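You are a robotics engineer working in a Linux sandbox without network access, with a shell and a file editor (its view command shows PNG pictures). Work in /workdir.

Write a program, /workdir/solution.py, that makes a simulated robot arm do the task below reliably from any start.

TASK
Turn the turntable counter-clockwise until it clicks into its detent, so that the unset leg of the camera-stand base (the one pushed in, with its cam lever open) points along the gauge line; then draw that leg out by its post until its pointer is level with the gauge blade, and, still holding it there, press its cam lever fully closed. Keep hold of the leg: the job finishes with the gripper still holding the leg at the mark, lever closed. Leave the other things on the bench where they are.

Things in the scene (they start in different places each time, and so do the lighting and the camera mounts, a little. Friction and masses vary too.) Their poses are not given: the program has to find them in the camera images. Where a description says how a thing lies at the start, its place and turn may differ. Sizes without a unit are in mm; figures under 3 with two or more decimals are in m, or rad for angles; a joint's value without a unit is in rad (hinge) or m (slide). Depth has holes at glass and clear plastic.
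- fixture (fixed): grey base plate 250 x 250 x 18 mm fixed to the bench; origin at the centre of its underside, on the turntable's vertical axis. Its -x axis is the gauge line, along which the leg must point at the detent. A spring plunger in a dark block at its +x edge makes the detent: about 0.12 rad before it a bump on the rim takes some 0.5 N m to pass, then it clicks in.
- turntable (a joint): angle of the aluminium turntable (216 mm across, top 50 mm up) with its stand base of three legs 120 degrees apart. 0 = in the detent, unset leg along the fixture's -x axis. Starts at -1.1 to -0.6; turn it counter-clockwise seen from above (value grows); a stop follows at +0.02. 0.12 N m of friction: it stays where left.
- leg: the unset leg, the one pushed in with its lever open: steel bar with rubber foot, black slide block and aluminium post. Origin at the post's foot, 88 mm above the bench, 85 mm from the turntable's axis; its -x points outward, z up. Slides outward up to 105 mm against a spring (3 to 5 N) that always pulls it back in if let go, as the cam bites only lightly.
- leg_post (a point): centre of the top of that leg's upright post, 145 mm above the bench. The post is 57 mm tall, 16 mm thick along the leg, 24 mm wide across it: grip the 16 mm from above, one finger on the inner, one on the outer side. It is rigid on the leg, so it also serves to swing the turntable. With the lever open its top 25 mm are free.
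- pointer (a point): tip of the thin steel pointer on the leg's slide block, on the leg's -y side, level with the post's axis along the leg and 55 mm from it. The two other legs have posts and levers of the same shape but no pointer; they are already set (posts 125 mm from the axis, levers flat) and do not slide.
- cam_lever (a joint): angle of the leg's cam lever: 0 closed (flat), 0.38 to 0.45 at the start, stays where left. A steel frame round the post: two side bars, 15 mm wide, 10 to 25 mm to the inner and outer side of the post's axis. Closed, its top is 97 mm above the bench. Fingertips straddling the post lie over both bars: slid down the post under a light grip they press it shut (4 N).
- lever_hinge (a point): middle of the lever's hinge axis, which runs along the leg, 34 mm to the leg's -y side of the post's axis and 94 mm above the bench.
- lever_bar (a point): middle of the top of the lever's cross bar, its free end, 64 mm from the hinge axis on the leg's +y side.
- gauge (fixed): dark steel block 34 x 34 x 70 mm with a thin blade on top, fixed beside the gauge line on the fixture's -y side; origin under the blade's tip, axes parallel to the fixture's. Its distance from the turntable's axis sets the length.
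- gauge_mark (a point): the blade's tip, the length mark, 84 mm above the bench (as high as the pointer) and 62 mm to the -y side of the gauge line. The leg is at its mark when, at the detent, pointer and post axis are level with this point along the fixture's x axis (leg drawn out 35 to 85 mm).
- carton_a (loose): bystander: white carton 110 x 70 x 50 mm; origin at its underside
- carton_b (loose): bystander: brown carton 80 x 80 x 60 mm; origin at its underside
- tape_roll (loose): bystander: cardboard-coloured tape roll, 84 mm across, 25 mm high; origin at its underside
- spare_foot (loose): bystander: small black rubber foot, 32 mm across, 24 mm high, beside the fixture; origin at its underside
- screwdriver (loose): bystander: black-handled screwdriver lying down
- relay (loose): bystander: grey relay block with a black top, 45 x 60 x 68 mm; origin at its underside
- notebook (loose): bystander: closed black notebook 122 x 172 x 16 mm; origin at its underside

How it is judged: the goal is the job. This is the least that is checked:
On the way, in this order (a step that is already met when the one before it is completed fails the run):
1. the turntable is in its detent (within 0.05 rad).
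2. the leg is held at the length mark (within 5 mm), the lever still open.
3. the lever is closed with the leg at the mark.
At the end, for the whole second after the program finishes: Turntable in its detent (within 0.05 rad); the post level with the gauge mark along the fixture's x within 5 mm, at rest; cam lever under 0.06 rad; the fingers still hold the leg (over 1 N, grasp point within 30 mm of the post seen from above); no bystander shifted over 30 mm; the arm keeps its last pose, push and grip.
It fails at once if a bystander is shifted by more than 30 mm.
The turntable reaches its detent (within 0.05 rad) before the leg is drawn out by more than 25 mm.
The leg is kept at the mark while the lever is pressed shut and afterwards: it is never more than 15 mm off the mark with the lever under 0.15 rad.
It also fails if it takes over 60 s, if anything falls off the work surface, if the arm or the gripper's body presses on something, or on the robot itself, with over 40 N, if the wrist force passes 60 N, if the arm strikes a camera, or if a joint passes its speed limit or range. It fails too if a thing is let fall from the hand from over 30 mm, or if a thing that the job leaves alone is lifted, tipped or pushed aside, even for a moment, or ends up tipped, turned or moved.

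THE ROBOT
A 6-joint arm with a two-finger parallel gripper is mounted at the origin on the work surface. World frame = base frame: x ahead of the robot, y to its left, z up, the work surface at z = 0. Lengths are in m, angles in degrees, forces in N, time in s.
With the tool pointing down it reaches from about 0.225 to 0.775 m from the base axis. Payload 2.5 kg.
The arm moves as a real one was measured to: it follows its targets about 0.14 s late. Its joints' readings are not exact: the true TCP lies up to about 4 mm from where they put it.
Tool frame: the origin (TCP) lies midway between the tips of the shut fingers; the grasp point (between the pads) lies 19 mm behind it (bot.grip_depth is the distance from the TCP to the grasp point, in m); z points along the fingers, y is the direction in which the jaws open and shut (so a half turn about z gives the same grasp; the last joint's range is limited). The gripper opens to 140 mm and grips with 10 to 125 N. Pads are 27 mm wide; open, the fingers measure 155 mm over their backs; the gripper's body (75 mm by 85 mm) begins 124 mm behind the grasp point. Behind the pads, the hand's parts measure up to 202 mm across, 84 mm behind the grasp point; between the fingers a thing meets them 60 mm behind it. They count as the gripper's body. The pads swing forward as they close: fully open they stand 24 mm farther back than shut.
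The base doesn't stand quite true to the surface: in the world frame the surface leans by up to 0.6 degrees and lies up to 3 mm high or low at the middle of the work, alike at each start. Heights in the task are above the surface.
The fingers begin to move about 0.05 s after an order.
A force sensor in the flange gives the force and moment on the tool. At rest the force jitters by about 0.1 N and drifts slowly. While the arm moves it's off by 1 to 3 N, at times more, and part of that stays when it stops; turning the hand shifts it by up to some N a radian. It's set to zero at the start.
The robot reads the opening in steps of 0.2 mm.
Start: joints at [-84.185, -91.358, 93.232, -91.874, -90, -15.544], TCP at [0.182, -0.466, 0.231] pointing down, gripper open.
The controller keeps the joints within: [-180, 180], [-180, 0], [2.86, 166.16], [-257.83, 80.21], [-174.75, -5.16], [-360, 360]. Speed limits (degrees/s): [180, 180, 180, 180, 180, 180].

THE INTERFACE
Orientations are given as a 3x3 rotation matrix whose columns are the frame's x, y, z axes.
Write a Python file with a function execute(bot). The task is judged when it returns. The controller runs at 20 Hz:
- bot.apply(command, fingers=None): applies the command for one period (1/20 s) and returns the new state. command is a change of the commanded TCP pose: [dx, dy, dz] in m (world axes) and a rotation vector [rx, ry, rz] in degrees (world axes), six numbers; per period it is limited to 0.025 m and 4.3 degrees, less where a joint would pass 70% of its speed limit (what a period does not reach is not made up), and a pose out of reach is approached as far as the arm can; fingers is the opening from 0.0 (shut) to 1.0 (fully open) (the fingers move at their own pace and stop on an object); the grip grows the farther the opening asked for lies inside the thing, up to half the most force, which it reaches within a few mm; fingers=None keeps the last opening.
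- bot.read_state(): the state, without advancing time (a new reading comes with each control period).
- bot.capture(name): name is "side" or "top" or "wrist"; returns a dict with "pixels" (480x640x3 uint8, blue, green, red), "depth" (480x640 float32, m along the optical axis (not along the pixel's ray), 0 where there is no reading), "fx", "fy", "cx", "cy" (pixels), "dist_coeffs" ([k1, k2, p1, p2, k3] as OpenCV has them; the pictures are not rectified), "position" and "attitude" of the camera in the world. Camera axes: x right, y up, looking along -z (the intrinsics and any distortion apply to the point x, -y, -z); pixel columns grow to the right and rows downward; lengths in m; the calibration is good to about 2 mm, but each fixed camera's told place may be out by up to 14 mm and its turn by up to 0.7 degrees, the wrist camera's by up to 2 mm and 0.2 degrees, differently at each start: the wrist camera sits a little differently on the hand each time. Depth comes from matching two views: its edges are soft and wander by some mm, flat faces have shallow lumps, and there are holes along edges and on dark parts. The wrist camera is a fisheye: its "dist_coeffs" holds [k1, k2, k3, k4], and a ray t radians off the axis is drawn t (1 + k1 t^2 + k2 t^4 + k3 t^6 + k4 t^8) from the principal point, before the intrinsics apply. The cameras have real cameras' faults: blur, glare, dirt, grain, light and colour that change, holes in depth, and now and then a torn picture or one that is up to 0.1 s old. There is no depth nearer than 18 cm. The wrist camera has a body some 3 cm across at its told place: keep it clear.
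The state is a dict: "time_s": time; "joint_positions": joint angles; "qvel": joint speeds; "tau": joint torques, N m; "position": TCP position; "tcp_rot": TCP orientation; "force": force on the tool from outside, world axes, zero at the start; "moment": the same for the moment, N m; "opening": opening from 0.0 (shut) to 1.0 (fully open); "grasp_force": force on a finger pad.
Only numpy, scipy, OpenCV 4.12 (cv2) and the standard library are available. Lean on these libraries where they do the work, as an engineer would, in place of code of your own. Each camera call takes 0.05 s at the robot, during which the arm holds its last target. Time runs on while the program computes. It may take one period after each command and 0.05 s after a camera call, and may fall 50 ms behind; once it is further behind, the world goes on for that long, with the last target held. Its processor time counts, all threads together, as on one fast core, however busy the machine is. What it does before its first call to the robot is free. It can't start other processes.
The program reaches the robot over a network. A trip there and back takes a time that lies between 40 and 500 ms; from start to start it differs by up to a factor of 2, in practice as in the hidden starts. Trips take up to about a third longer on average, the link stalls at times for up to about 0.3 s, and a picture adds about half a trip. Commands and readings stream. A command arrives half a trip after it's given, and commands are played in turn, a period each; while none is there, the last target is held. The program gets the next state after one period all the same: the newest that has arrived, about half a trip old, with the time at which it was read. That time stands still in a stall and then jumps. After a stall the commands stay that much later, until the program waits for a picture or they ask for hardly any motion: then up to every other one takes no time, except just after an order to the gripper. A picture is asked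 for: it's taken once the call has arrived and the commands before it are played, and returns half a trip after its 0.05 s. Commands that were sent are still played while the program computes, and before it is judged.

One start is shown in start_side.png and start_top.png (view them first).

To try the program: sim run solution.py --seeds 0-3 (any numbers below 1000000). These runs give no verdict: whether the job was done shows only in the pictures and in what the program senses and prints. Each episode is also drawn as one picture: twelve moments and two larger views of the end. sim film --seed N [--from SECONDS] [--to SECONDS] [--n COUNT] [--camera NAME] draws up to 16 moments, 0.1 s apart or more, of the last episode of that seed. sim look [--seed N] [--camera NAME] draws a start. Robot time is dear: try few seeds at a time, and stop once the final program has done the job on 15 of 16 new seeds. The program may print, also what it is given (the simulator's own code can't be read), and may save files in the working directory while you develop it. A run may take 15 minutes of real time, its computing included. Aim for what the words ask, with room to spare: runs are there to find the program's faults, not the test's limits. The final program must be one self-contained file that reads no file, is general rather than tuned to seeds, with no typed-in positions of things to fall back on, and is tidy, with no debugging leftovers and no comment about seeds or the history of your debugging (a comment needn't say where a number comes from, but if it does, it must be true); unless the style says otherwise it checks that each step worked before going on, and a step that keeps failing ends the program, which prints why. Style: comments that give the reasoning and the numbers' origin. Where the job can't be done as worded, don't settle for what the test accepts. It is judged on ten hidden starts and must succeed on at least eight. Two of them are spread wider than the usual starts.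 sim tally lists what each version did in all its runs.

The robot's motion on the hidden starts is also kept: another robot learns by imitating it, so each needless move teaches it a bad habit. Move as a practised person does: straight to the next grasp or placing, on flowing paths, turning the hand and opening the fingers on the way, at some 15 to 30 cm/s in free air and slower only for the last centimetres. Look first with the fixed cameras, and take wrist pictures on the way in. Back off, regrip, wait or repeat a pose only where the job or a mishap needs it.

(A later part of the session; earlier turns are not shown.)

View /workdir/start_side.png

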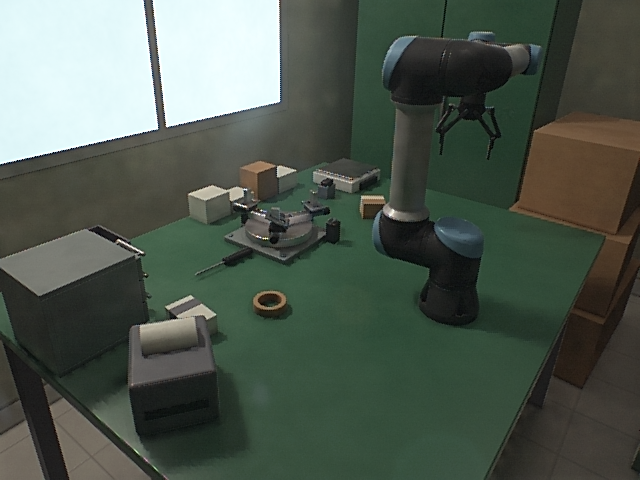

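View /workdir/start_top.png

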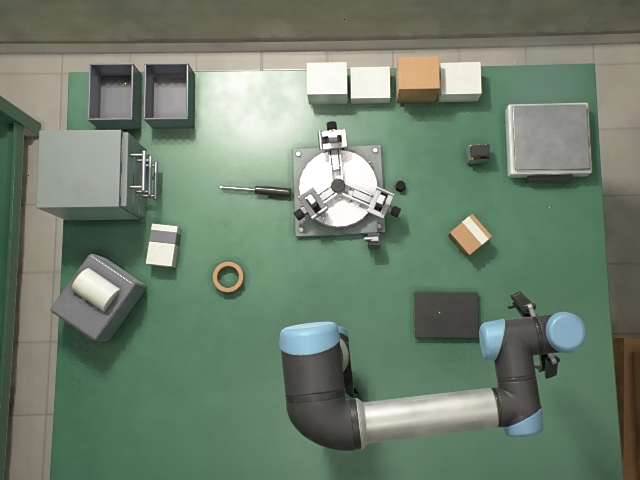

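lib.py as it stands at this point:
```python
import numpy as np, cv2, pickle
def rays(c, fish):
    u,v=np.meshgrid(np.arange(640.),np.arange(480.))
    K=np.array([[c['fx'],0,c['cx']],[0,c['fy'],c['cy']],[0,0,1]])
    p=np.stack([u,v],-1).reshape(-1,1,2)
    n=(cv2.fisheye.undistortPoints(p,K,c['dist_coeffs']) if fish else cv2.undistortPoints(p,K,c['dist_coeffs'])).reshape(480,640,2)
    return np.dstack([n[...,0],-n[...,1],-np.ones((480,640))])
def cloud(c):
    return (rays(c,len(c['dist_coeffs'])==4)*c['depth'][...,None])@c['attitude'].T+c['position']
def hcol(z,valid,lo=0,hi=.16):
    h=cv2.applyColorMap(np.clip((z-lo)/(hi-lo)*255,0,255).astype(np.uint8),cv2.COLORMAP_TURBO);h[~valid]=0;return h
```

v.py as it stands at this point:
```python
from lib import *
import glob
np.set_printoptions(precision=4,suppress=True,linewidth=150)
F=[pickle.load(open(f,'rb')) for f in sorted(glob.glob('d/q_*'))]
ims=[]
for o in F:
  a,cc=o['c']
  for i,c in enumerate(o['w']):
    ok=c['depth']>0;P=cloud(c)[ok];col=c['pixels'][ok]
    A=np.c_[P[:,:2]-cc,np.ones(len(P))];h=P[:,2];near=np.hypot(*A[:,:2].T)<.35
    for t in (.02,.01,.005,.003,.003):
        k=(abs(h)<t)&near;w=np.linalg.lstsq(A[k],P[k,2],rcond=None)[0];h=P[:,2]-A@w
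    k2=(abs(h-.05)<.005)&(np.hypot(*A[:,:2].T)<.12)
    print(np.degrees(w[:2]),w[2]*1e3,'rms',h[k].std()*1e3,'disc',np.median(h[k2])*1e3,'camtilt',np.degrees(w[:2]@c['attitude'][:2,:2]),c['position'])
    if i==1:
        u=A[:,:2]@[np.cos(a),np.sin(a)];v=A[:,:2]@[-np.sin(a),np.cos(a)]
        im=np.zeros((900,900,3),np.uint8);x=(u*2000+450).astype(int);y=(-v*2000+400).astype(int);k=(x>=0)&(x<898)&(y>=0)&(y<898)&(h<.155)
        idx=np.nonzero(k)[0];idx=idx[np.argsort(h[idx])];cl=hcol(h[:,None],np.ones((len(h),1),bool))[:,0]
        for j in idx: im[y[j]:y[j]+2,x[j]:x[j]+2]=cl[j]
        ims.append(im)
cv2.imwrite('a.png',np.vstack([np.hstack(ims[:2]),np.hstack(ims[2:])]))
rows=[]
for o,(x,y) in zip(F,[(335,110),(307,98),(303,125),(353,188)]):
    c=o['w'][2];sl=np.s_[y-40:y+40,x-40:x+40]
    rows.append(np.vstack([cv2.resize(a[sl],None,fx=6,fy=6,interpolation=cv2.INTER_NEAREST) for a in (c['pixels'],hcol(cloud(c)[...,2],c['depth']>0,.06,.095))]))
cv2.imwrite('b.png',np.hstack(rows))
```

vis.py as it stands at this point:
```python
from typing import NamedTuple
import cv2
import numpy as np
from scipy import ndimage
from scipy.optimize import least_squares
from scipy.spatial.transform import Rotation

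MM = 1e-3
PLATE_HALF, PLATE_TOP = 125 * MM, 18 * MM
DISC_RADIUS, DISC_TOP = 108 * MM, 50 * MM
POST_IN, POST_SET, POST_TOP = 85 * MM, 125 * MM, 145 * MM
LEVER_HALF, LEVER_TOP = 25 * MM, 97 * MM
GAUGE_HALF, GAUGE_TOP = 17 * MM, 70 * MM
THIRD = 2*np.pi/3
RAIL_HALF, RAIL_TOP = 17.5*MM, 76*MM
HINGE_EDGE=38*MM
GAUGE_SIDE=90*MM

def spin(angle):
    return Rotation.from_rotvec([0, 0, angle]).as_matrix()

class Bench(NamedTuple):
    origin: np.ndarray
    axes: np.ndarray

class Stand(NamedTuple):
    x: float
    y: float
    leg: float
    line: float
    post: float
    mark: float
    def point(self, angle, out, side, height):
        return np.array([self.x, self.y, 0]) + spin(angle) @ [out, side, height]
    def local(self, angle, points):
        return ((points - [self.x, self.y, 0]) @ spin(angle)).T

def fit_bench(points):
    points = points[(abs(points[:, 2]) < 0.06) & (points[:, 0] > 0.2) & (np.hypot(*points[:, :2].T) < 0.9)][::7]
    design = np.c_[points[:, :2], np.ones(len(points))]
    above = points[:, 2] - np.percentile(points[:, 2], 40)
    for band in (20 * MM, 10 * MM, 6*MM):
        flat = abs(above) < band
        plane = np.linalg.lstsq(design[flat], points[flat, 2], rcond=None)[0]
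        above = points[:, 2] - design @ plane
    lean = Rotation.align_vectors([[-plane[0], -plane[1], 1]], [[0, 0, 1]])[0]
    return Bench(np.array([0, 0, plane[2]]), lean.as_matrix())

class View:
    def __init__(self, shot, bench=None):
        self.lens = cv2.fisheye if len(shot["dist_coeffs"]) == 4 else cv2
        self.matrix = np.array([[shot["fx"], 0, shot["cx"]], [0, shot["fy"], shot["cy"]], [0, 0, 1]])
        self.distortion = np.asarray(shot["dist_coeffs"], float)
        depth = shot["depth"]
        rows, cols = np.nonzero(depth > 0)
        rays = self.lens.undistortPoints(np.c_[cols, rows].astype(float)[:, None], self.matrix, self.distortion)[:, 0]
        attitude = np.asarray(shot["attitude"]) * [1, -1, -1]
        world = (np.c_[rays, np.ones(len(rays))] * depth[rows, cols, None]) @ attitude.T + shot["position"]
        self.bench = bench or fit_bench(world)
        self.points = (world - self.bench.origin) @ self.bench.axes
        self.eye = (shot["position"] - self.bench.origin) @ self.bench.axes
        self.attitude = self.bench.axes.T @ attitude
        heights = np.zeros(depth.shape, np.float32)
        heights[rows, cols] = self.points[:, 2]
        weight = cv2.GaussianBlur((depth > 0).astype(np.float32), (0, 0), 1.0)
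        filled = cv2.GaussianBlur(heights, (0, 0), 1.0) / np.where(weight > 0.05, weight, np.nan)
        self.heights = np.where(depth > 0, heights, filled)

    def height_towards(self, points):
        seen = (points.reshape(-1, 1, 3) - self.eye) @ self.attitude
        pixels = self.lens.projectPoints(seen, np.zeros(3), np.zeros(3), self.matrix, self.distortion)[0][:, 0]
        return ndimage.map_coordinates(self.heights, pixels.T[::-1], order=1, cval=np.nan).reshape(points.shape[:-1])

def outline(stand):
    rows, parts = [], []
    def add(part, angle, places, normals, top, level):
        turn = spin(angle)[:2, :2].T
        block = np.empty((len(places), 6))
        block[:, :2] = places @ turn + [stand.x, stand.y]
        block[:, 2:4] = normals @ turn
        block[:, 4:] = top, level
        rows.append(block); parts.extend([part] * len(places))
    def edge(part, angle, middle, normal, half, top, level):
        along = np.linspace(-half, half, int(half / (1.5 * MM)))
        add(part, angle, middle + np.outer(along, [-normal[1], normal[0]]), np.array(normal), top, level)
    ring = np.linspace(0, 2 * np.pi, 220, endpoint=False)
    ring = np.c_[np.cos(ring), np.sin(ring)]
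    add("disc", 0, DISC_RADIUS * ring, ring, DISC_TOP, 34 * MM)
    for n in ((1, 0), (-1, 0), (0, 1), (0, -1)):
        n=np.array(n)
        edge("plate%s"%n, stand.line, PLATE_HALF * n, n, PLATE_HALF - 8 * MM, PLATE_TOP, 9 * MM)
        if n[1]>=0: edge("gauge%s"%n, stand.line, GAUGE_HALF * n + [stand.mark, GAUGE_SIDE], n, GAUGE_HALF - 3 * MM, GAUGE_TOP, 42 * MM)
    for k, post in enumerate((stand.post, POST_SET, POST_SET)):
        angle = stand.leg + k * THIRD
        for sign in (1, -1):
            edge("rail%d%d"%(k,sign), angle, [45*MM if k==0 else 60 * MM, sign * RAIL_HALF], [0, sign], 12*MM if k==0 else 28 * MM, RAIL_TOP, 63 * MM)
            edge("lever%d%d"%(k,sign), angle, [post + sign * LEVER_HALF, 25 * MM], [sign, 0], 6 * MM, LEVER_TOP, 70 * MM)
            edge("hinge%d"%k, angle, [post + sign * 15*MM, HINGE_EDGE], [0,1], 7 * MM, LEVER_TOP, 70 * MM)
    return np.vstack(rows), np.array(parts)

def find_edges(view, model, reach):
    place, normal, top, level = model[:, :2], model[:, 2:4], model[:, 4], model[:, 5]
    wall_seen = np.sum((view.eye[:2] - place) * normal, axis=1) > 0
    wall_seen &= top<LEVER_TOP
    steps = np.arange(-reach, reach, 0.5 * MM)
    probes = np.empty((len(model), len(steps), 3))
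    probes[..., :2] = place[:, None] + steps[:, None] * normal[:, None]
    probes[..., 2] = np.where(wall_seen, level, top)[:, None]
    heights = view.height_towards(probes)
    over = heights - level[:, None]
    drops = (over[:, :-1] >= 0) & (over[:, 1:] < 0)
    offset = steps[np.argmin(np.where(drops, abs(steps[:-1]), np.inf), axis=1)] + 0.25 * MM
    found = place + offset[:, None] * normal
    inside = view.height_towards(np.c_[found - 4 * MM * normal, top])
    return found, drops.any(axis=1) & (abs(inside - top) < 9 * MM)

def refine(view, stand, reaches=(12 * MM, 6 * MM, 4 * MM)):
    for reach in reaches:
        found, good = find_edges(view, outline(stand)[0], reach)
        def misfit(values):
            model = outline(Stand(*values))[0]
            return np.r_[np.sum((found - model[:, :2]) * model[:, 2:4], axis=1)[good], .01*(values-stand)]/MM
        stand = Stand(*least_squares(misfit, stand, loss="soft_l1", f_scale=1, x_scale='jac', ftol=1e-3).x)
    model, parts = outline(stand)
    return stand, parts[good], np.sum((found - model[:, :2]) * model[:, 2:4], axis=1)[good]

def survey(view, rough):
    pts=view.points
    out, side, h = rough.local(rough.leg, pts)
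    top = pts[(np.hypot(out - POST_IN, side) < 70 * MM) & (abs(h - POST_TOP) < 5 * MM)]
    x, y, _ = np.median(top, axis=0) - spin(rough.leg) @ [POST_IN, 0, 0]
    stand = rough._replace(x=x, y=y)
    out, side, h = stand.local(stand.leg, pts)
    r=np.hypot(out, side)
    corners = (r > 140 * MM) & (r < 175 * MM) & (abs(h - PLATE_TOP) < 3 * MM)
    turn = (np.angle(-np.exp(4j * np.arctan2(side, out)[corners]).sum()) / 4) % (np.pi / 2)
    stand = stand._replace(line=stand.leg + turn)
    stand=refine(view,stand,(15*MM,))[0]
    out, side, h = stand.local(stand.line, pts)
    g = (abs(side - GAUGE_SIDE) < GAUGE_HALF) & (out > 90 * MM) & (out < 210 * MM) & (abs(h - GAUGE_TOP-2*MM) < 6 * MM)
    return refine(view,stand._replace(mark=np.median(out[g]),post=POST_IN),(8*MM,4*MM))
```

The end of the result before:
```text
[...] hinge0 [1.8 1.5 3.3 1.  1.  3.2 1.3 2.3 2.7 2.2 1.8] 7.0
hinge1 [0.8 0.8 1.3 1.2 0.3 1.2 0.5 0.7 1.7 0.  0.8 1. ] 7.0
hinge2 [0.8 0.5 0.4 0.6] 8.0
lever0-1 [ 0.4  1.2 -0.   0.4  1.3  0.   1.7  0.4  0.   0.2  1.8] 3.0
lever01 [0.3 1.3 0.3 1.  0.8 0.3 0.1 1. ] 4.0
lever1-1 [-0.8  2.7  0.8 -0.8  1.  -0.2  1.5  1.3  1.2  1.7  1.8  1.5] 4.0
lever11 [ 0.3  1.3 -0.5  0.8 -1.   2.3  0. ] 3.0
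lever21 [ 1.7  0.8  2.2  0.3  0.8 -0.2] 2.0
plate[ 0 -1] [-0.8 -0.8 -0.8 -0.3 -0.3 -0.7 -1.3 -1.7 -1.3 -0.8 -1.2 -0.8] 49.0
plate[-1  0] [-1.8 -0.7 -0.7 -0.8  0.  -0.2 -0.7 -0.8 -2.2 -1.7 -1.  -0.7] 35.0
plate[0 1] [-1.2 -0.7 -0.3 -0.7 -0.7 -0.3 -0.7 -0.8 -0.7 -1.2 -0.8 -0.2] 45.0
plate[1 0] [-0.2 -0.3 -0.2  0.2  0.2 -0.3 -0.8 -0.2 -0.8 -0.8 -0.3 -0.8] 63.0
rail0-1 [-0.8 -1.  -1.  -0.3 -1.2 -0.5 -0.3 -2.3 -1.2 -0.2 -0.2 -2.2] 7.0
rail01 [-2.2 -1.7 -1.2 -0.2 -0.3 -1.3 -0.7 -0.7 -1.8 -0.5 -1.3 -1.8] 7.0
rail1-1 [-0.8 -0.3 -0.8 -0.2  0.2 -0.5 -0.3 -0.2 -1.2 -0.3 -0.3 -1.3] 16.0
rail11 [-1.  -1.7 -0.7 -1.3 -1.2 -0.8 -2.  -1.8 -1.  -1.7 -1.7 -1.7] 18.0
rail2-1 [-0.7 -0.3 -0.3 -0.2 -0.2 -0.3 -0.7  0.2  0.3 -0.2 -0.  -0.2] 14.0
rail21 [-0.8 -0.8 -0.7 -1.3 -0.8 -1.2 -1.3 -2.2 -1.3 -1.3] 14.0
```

```bash
cd /workdir; sed -i 's/17.5\*MM, 76\*MM/16.5*MM, 73*MM/; s/HINGE_EDGE=38/HINGE_EDGE=39.5/' vis.py; cat coarse.py vis.py > probe.py; cat >> probe.py <<'E'
def execute(bot):
    s=bot.read_state();top=bot.capture('top');m,a,c,_=coarse(top)
    st=dict(p=s['position'].copy(),R=s['tcp_rot'].copy(),b=Bench(np.zeros(3),np.eye(3)),f=1.,tag='')
    log=[]
    def pose(p,a): return st['b'].origin+st['b'].axes@p, st['b'].axes@spin(a)@np.array([[0,1,0],[1,0,0],[0,0,-1.]])
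    def step(p,R):
        s=bot.apply(np.r_[p-st['p'],Rot.from_matrix(R@st['R'].T).as_rotvec(degrees=True)],st['f']);st['p']=p;st['R']=R
        log.append((st['tag'],p,R,st['f'],s));return s
    def go(p,a,T):
        p,R=pose(p,a);p0,R0=st['p'],st['R'];rv=Rot.from_matrix(R@R0.T).as_rotvec()
        for u in np.linspace(0,1,int(T*20)+1)[1:]:
            k=u*u*(3-2*u);step(p0+k*(p-p0),Rot.from_rotvec(rv*k).as_matrix()@R0)
    def wait(n):
        for _ in range(n): step(st['p'],st['R'])
    o={'top':top,'w':[],'c':(a,c),'log':log}
    def shot():
        wait(5);o['w'].append(bot.capture('wrist'));return o['w'][-1]
    S=Stand(*c,a,a,.085,.145);st['f']=.3
    go(S.point(a,.085,.045,.22),a,3);v=View(shot());S=survey(v,S)[0];st['b']=v.bench;print(np.round(S,4));o['S']=tuple(S);o['b']=tuple(v.bench)
    st['tag']='down';go(S.point(S.leg,.086,0,.16),S.leg,.6);go(S.point(S.leg,.086,0,.127),S.leg,.5);wait(4)
    st['tag']='grip'
    for w in (17,16,15.5,15,14.5,14):st['f']=w/140;wait(8)
    st['tag']='turn'
    for u in np.linspace(0,1,41)[1:]:
        k=u*u*(3-2*u);an=S.leg+k*(S.line-S.leg);step(*pose(S.point(an,.086+.008*k,0,.127),an))
    S2=refine(View(shot(),v.bench),S._replace(leg=S.line,post=.094))[0];print(np.round(S2,4))
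    st['tag']='draw';go(S.point(S.line,S.mark,0,.127),S.line,1)
    S2=refine(View(shot(),v.bench),S._replace(leg=S.line,post=S.mark))[0];print(np.round(S2,4))
    st['tag']='ease';st['f']=15.5/140;wait(8)
    st['tag']='press';z=.127;f0=log[-1][-1]['force'][2]
    while z>.092:
        z-=.0007 if z>.103 else .00015
        s=step(*pose(S.point(S.line,S.mark,0,z),S.line))
        if s['force'][2]-f0>33:break
    st['tag']='end';wait(6)
    S2=refine(View(shot(),v.bench),S._replace(leg=S.line,post=S.mark))[0];print(np.round(S2,4))
    pickle.dump(o,open('d/r_%d.pkl'%int(abs(o['top']['position'][0])*1e6),'wb'))
E
sim run probe.py --seeds 1
cat > l.py <<'E'
import pickle,sys,numpy as np
from vis import *
np.set_printoptions(precision=1,suppress=True,linewidth=170,floatmode='fixed')
o=pickle.load(open(sys.argv[1],'rb'));S=Stand(*o['S']);b=Bench(*o['b'])
for i,(tag,p,R,f,s) in enumerate(o['log']):
    if tag and i%2==0:
        L=lambda p:S.local(S.line,(p-b.origin)@b.axes)*1e3
        print(tag,'%.2f'%s['time_s'],L(p),L(s['position']),'f %.1f %.1f g %.1f'%(f*140,s['opening']*140,s['grasp_force']),s['force']@s['tcp_rot'],'%.2f'%s['moment'][2])
E
python3 l.py d/r_117805.pkl
```

```text
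seed 1: ran (16.52 s, 0.34 s of it while the program computed)
  peaks (forces smoothed over 0.04 s; joint_speed as a share of its limit): {'wrist_N': 41.11, 'joint_speed': 0.37}
  printed:
    [0.6284 0.0373 2.6977 3.5167 0.0847 0.1543]
    [0.6266 0.0374 3.5189 3.5222 0.0909 0.1538]
    [0.6259 0.038  3.5247 3.5204 0.15   0.1536]
    [0.6255 0.0383 3.5288 3.5203 0.1489 0.1543]
seed 1 drawn, picture: /workdir/pics/film_9_1.png
1 run
down 4.16 [ 86.2 -53.6 215.2] [ 88.4 -52.8 219.6] f 42.0 42.1 g 0.0 [1.7 2.7 0.3] -0.03
down 4.25 [ 80.7 -55.4 204.1] [ 88.4 -52.8 219.6] f 42.0 42.1 g 0.0 [1.6 2.6 0.5] -0.04
down 4.37 [ 73.6 -57.8 189.8] [ 88.3 -52.8 219.5] f 42.0 42.1 g 0.0 [ 1.9  2.7 -0.1] -0.04
down 4.47 [ 66.4 -60.2 175.5] [ 86.6 -53.3 216.5] f 42.0 42.1 g 0.0 [ 2.4  2.4 -1.1] -0.02
down 4.56 [ 60.9 -62.1 164.4] [ 83.6 -54.3 210.3] f 42.0 42.1 g 0.0 [ 1.5  2.2 -0.8] -0.04
down 4.67 [ 58.7 -62.8 160.0] [ 77.8 -56.1 199.0] f 42.0 42.1 g 0.0 [ 1.9  1.9 -0.3] -0.03
down 4.75 [ 58.7 -62.8 156.6] [ 72.8 -58.0 188.4] f 42.0 42.1 g 0.0 [ 1.2  2.0 -1.0] -0.03
down 4.86 [ 58.7 -62.8 148.4] [ 66.2 -60.2 175.2] f 42.0 42.1 g 0.0 [ 1.2  2.0 -0.1] -0.02
down 4.96 [ 58.7 -62.8 138.6] [ 61.7 -61.9 165.6] f 42.0 42.1 g 0.0 [2.2 2.4 0.7] -0.03
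down 5.06 [ 58.7 -62.8 130.4] [ 59.5 -62.6 160.6] f 42.0 42.1 g 0.0 [ 1.4  2.7 -0.8] -0.02
down 5.16 [ 58.7 -62.8 127.0] [ 58.8 -62.7 155.4] f 42.0 42.1 g 0.0 [ 1.8  2.2 -1.2] -0.03
down 5.28 [ 58.7 -62.8 127.0] [ 58.7 -62.8 146.0] f 42.0 42.1 g 0.0 [ 1.4  1.6 -0.5] -0.02
down 5.37 [ 58.7 -62.8 127.0] [ 58.7 -62.8 137.8] f 42.0 42.1 g 0.0 [ 1.6  2.3 -0.5] -0.03
grip 5.45 [ 58.7 -62.8 127.0] [ 58.8 -62.9 131.7] f 17.0 42.1 g 0.0 [2.0 2.2 0.3] -0.03
grip 5.54 [ 58.7 -62.8 127.0] [ 58.8 -62.9 128.3] f 17.0 42.1 g 0.0 [ 1.0  1.7 -0.3] -0.01
grip 5.66 [ 58.7 -62.8 127.0] [ 58.8 -62.8 127.2] f 17.0 42.1 g 0.0 [ 1.7  2.8 -0.6] -0.03
grip 5.76 [ 58.7 -62.8 127.0] [ 58.7 -62.8 127.1] f 17.0 23.7 g 0.0 [ 1.6  2.7 -0.3] -0.03
grip 5.86 [ 58.7 -62.8 127.0] [ 58.7 -62.8 127.0] f 16.0 17.0 g 0.3 [1.6 1.8 0.0] -0.03
grip 5.97 [ 58.7 -62.8 127.0] [ 58.7 -62.8 127.0] f 16.0 17.0 g 0.3 [ 1.5  2.4 -0.5] -0.03
grip 6.06 [ 58.7 -62.8 127.0] [ 58.7 -62.8 127.0] f 16.0 17.0 g 0.3 [ 1.8  2.0 -0.1] -0.04
grip 6.17 [ 58.7 -62.8 127.0] [ 58.5 -62.6 127.1] f 16.0 16.1 g 1.6 [ 1.4 -0.2  1.3] -0.06
grip 6.27 [ 58.7 -62.8 127.0] [ 58.5 -62.6 127.1] f 15.5 16.1 g 1.5 [ 1.3 -0.0  1.3] -0.06
grip 6.37 [ 58.7 -62.8 127.0] [ 58.5 -62.6 127.1] f 15.5 16.1 g 1.5 [ 1.7 -0.2  1.3] -0.06
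grip 6.45 [ 58.7 -62.8 127.0] [ 58.5 -62.6 127.1] f 15.5 16.1 g 1.5 [ 1.5 -0.3  1.2] -0.07
grip 6.55 [ 58.7 -62.8 127.0] [ 58.5 -62.5 127.1] f 15.5 15.7 g 6.2 [ 1.4 -0.3  0.8] -0.13
grip 6.63 [ 58.7 -62.8 127.0] [ 58.5 -62.5 127.1] f 15.0 15.7 g 6.2 [ 1.3 -0.1  0.9] -0.13
grip 6.78 [ 58.7 -62.8 127.0] [ 58.5 -62.5 127.1] f 15.0 15.7 g 6.2 [ 1.4 -0.3  0.7] -0.13
grip 6.87 [ 58.7 -62.8 127.0] [ 58.5 -62.5 127.1] f 15.0 15.7 g 6.2 [ 1.5 -0.2  0.9] -0.13
grip 6.91 [ 58.7 -62.8 127.0] [ 58.5 -62.5 127.1] f 15.0 15.5 g 10.5 [ 2.0  0.2 -0.5] -0.18
grip 7.06 [ 58.7 -62.8 127.0] [ 58.6 -62.5 127.1] f 14.5 15.5 g 11.5 [1.7 0.1 0.3] -0.17
grip 7.15 [ 58.7 -62.8 127.0] [ 58.6 -62.5 127.1] f 14.5 15.5 g 11.5 [ 1.8 -0.2  0.0] -0.17
grip 7.25 [ 58.7 -62.8 127.0] [ 58.6 -62.5 127.1] f 14.5 15.5 g 11.5 [1.9 0.1 0.1] -0.17
grip 7.36 [ 58.7 -62.8 127.0] [ 58.6 -62.5 127.1] f 14.5 15.1 g 17.0 [ 2.3  0.2 -0.6] -0.20
grip 7.47 [ 58.7 -62.8 127.0] [ 58.6 -62.5 127.1] f 14.0 15.1 g 17.0 [ 2.0  0.1 -0.6] -0.20
grip 7.54 [ 58.7 -62.8 127.0] [ 58.6 -62.5 127.1] f 14.0 15.1 g 17.0 [ 2.2  0.1 -0.2] -0.19
grip 7.65 [ 58.7 -62.8 127.0] [ 58.6 -62.5 127.1] f 14.0 15.1 g 17.0 [ 2.0  0.0 -0.3] -0.20
grip 7.75 [ 58.7 -62.8 127.0] [ 58.6 -62.5 127.2] f 14.0 14.8 g 22.6 [ 2.5 -0.0 -0.9] -0.21
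turn 7.86 [ 59.1 -62.5 127.0] [ 58.6 -62.5 127.2] f 14.0 14.8 g 22.6 [ 2.3 -0.2 -0.7] -0.21
turn 7.97 [ 60.3 -61.6 127.0] [ 58.6 -62.5 127.2] f 14.0 14.8 g 22.6 [ 2.1 -0.2 -0.8] -0.21
turn 8.07 [ 62.1 -60.2 127.0] [ 58.6 -62.5 127.2] f 14.0 14.8 g 22.6 [ 2.0  0.1 -0.7] -0.21
turn 8.16 [ 64.5 -58.2 127.0] [ 58.6 -62.4 127.2] f 14.0 14.8 g 22.6 [ 1.7 -0.3 -0.5] -0.22
turn 8.27 [ 67.2 -55.6 127.0] [ 59.1 -62.0 127.2] f 14.0 14.8 g 22.6 [ 2.1 -0.5  0.3] -0.23
turn 8.36 [ 70.3 -52.5 127.0] [ 60.1 -61.2 127.2] f 14.0 14.8 g 22.6 [ 2.2 -1.5  0.2] -0.22
turn 8.45 [ 73.4 -49.0 127.0] [ 61.6 -59.9 127.2] f 14.0 14.8 g 22.6 [ 0.8 -1.7  0.8] -0.22
turn 8.57 [ 76.6 -45.0 127.0] [ 64.4 -57.5 127.2] f 14.0 14.8 g 22.6 [ 1.0 -1.8  0.8] -0.21
turn 8.67 [ 79.7 -40.5 127.0] [ 66.9 -55.2 127.2] f 14.0 14.8 g 22.6 [ 0.7 -1.2  0.5] -0.20
turn 8.78 [ 82.6 -35.8 127.0] [ 70.1 -52.0 127.2] f 14.0 14.8 g 22.6 [ 0.2 -1.9  0.8] -0.20
turn 8.88 [ 85.2 -30.9 127.0] [ 73.2 -48.4 127.2] f 14.0 14.8 g 22.6 [ 0.4 -1.9  0.3] -0.20
turn 8.97 [ 87.4 -25.9 127.0] [ 76.0 -44.8 127.2] f 14.0 14.8 g 22.6 [ 0.1 -2.0  0.6] -0.19
turn 9.05 [ 89.3 -21.0 127.0] [ 78.6 -41.2 127.2] f 14.0 14.8 g 22.6 [-0.6 -3.0  0.4] -0.17
turn 9.18 [ 90.8 -16.2 127.0] [ 82.1 -35.5 127.2] f 14.0 14.8 g 22.6 [-0.9 -3.0  0.2] -0.14
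turn 9.27 [ 92.0 -11.8 127.0] [ 84.5 -31.0 127.2] f 14.0 14.8 g 22.6 [-1.5 -2.7  0.7] -0.14
turn 9.37 [ 92.8  -7.9 127.0] [ 86.8 -26.1 127.2] f 14.0 14.8 g 22.6 [-0.6 -3.0 -0.1] -0.11
turn 9.41 [ 93.4  -4.7 127.0] [ 87.6 -24.1 127.2] f 14.0 14.8 g 22.6 [-1.9 -3.0  0.3] -0.10
turn 9.57 [ 93.8  -2.2 127.0] [ 90.2 -16.6 127.2] f 14.0 14.8 g 22.6 [-1.6 -3.6 -0.8] -0.06
turn 9.67 [ 93.9  -0.6 127.0] [ 91.4 -12.3 127.2] f 14.0 14.8 g 22.6 [-1.6 -4.0 -0.4] -0.03
turn 9.78 [ 94.0   0.0 127.0] [ 92.2  -8.5 127.2] f 14.0 14.8 g 22.8 [-3.5 -2.9 -1.4] -0.22
turn 9.86 [ 94.0   0.0 127.0] [ 92.8  -5.5 127.2] f 14.0 14.8 g 22.6 [-2.2 -3.8 -0.7] -0.06
turn 9.97 [ 94.0   0.0 127.0] [ 93.2  -2.7 127.2] f 14.0 14.8 g 22.6 [-1.8 -3.6 -0.0] 0.05
draw 10.47 [ 94.4   0.0 127.0] [ 93.5  -0.2 127.2] f 14.0 14.8 g 22.6 [-1.8 -4.3 -0.7] 0.03
draw 10.62 [ 97.7   0.0 127.0] [ 93.5  -0.2 127.2] f 14.0 14.8 g 22.6 [-2.0 -4.7 -1.0] 0.03
draw 10.72 [103.4   0.0 127.0] [ 93.5  -0.2 127.2] f 14.0 14.8 g 22.6 [-1.8 -4.2 -0.8] 0.04
draw 10.82 [111.0   0.0 127.0] [ 93.9  -0.2 127.2] f 14.0 14.8 g 22.6 [-2.1 -4.9 -1.0] 0.05
draw 10.90 [119.6   0.0 127.0] [ 95.4  -0.2 127.2] f 14.0 14.8 g 22.7 [-1.9 -4.7 -1.5] 0.05
draw 11.00 [128.7   0.0 127.0] [ 97.8  -0.2 127.2] f 14.0 14.8 g 22.6 [-1.5 -5.1 -0.4] 0.08
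draw 11.11 [137.3   0.0 127.0] [103.3  -0.2 127.2] f 14.0 14.8 g 22.6 [-2.3 -5.3 -0.7] 0.09
draw 11.21 [144.9   0.0 127.0] [110.5  -0.2 127.2] f 14.0 14.8 g 22.6 [-2.0 -5.1 -1.1] 0.13
draw 11.32 [150.6   0.0 127.0] [120.3  -0.3 127.2] f 14.0 14.8 g 22.6 [-3.1 -5.9 -0.9] 0.17
draw 11.40 [153.9   0.0 127.0] [126.9  -0.3 127.2] f 14.0 14.8 g 22.7 [-2.3 -5.7 -0.8] 0.20
draw 11.49 [154.3   0.0 127.0] [134.7  -0.3 127.3] f 14.0 14.8 g 22.7 [-2.3 -5.7 -0.8] 0.25
draw 11.62 [154.3   0.0 127.0] [144.0  -0.3 127.3] f 14.0 14.8 g 22.7 [-2.9 -4.6 -1.2] 0.27
draw 11.72 [154.3   0.0 127.0] [149.8  -0.3 127.3] f 14.0 14.8 g 22.7 [-2.4 -5.1 -2.0] 0.29
ease 12.22 [154.3   0.0 127.0] [153.6  -0.2 127.4] f 15.5 14.8 g 22.9 [-2.0 -5.5 -3.6] 0.30
ease 12.30 [154.3   0.0 127.0] [153.6  -0.2 127.4] f 15.5 14.8 g 22.9 [-2.7 -5.6 -3.5] 0.29
ease 12.42 [154.3   0.0 127.0] [153.6  -0.2 127.4] f 15.5 14.8 g 22.9 [-1.9 -5.5 -3.5] 0.29
ease 12.49 [154.3   0.0 127.0] [153.6  -0.2 127.3] f 15.5 15.5 g 8.9 [-1.9 -5.4 -2.6] 0.23
press 12.64 [154.3   0.0 125.6] [153.6  -0.2 127.3] f 15.5 15.5 g 8.9 [-1.9 -5.1 -2.4] 0.22
press 12.74 [154.3   0.0 124.2] [153.6  -0.2 127.3] f 15.5 15.5 g 8.9 [-1.8 -5.2 -2.6] 0.23
press 12.85 [154.3   0.0 122.8] [153.6  -0.2 127.3] f 15.5 15.5 g 9.0 [-2.2 -5.2 -4.2] 0.24
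press 12.95 [154.3   0.0 121.4] [153.3   0.1 127.1] f 15.5 15.5 g 10.3 [ -2.5  -4.2 -14.6] 0.25
press 13.06 [154.3   0.0 120.0] [152.8   0.6 126.6] f 15.5 15.5 g 11.9 [ -2.0  -4.0 -23.3] 0.23
press 13.13 [154.3   0.0 118.6] [152.6   0.7 125.9] f 15.5 15.5 g 12.3 [ -1.8  -4.2 -24.7] 0.22
press 13.22 [154.3   0.0 117.2] [152.6   0.8 124.8] f 15.5 15.5 g 12.7 [ -1.2  -4.3 -25.4] 0.22
press 13.34 [154.3   0.0 115.8] [152.5   0.9 123.2] f 15.5 15.7 g 13.2 [ -1.6  -4.7 -26.3] 0.23
press 13.43 [154.3   0.0 114.4] [152.5   1.0 122.1] f 15.5 15.7 g 13.6 [ -1.0  -4.6 -26.7] 0.23
press 13.54 [154.3   0.0 113.0] [152.4   1.1 120.5] f 15.5 15.7 g 14.1 [ -1.2  -4.6 -28.2] 0.25
press 13.65 [154.3   0.0 111.6] [152.4   1.1 119.1] f 15.5 15.7 g 14.6 [ -0.9  -4.7 -28.8] 0.25
press 13.74 [154.3   0.0 110.2] [152.3   1.2 117.9] f 15.5 15.7 g 15.1 [ -0.8  -4.6 -30.0] 0.25
press 13.86 [154.3   0.0 108.8] [152.3   1.2 116.6] f 15.5 15.7 g 15.6 [ -1.4  -4.7 -30.1] 0.25
press 13.95 [154.3   0.0 107.4] [152.2   1.3 115.6] f 15.5 15.7 g 15.9 [ -1.2  -4.1 -31.2] 0.26
press 14.03 [154.3   0.0 106.0] [152.1   1.3 114.7] f 15.5 15.7 g 17.8 [ -1.4  -4.6 -35.5] 0.26
end 14.15 [154.3   0.0 105.3] [152.0   1.3 113.2] f 15.5 15.7 g 18.5 [ -1.8  -4.7 -37.4] 0.27
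end 14.22 [154.3   0.0 105.3] [151.9   1.4 112.4] f 15.5 15.7 g 18.9 [ -1.9  -4.8 -37.8] 0.28
end 14.34 [154.3   0.0 105.3] [151.8   1.4 110.7] f 15.5 15.7 g 19.7 [ -2.4  -4.0 -39.8] 0.27
end 14.46 [154.3   0.0 105.3] [151.8   1.4 109.3] f 15.5 15.7 g 20.3 [ -2.5  -4.2 -39.9] 0.28
end 14.54 [154.3   0.0 105.3] [151.8   1.5 108.8] f 15.5 15.7 g 20.5 [ -2.5  -4.5 -41.0] 0.27
end 14.66 [154.3   0.0 105.3] [151.8   1.5 108.6] f 15.5 15.7 g 20.6 [ -2.6  -4.4 -40.7] 0.27
```

```bash
cd /workdir; cat > v.py <<'E'
from lib import *
import sys
o=pickle.load(open(sys.argv[1],'rb'))
sl=np.s_[60:380,150:470]
cv2.imwrite('a.png',np.hstack([np.vstack([cv2.resize(a[sl],None,fx=2,fy=2) for a in (((c['pixels']/255)**.6*255).astype(np.uint8),hcol(cloud(c)[...,2],c['depth']>0))]) for c in o['w'][1:]]))
E
python3 v.py d/r_117805.pkl
```

View /workdir/a.png

View /workdir/pics/film_9_1.png

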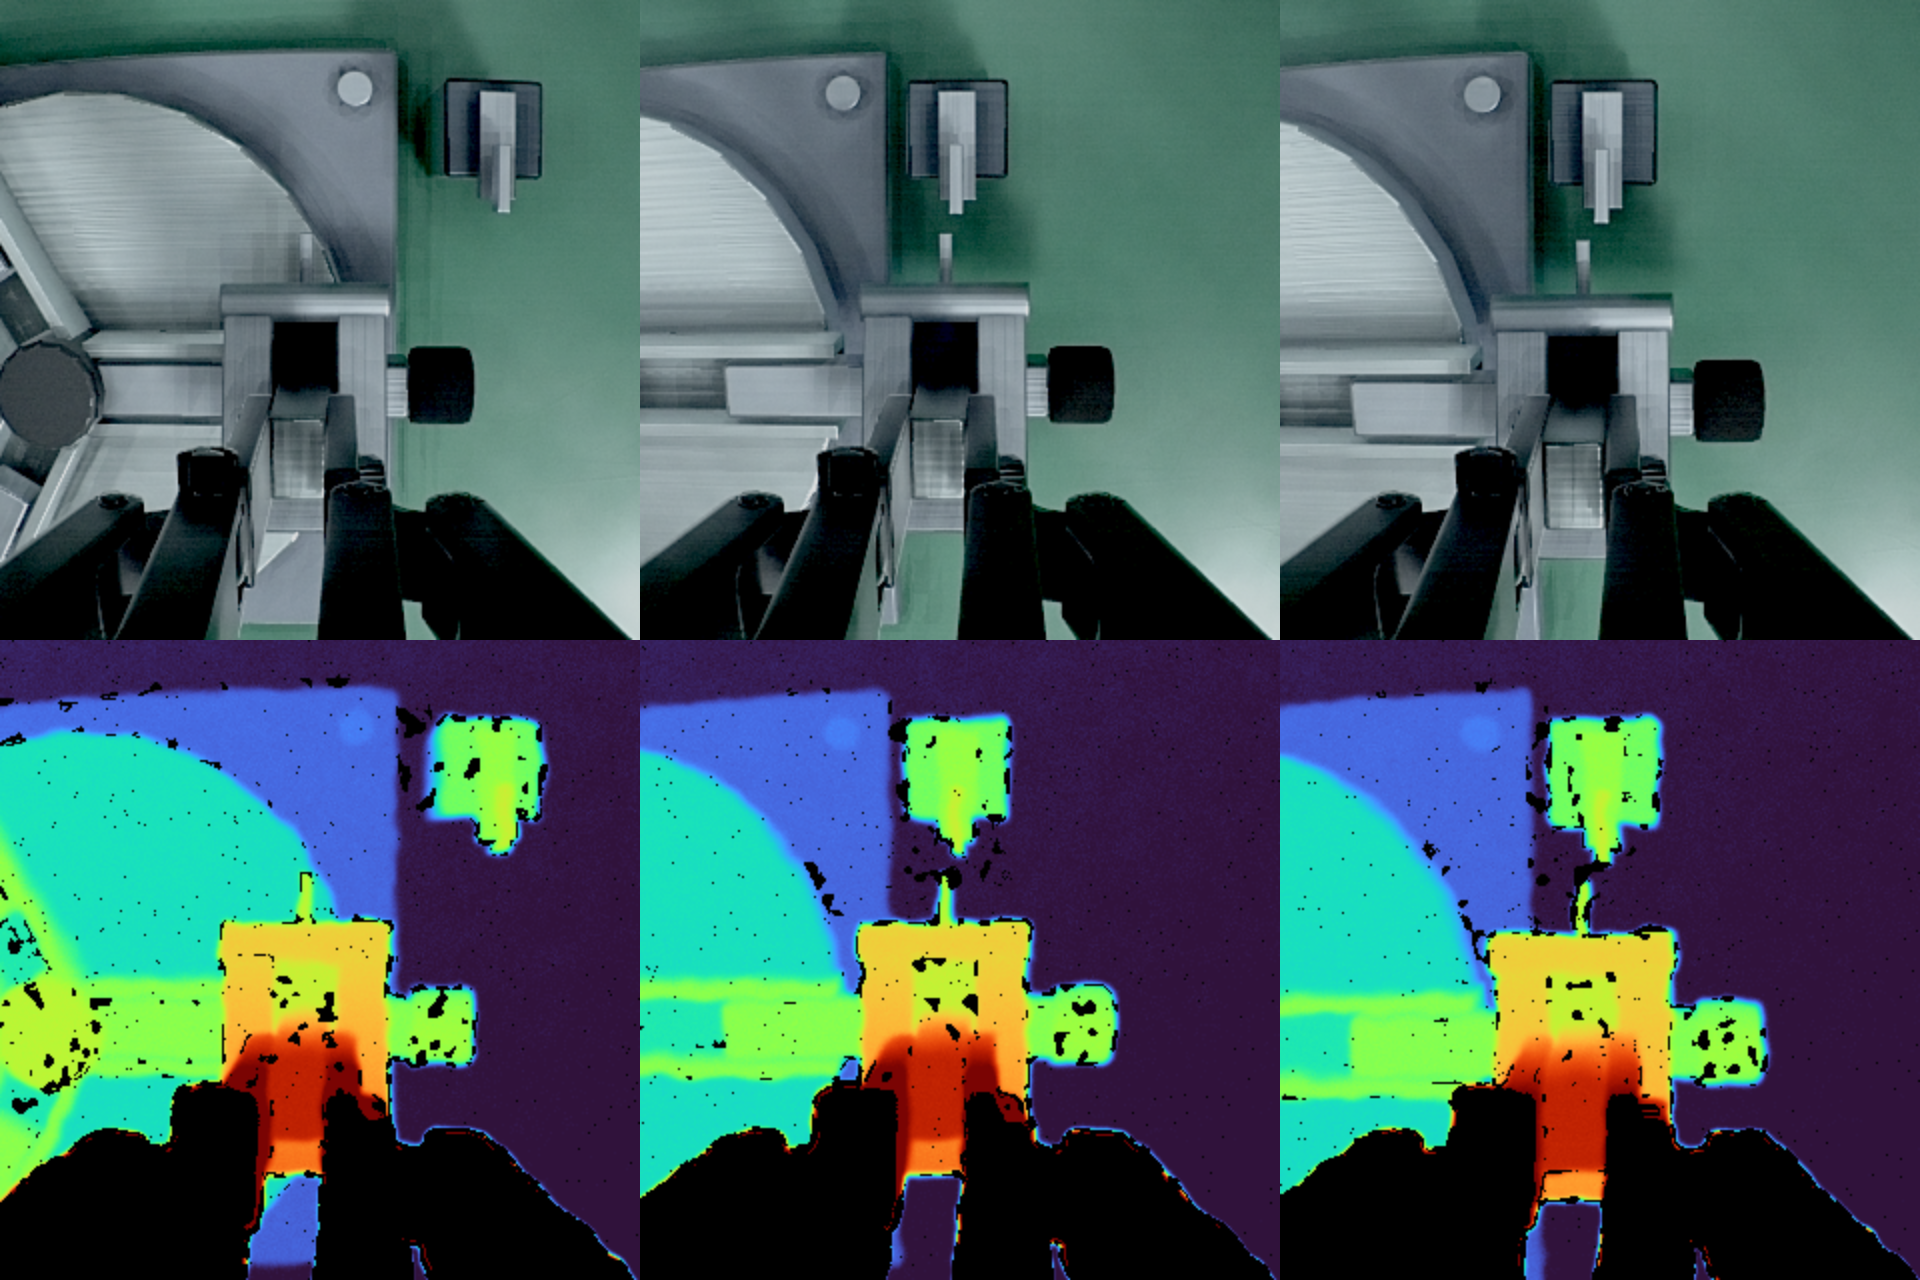

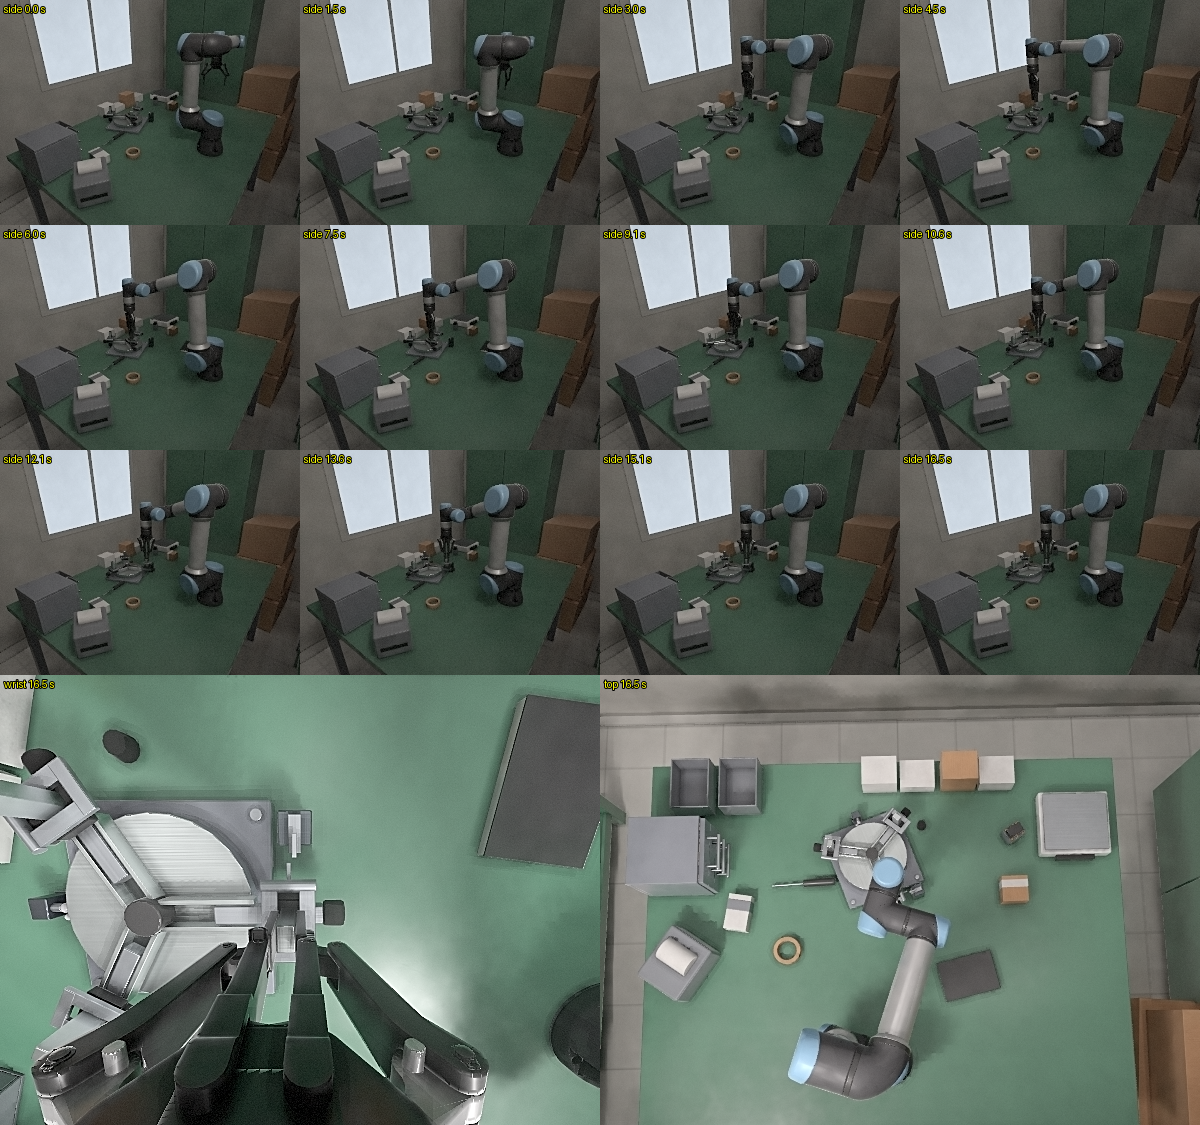

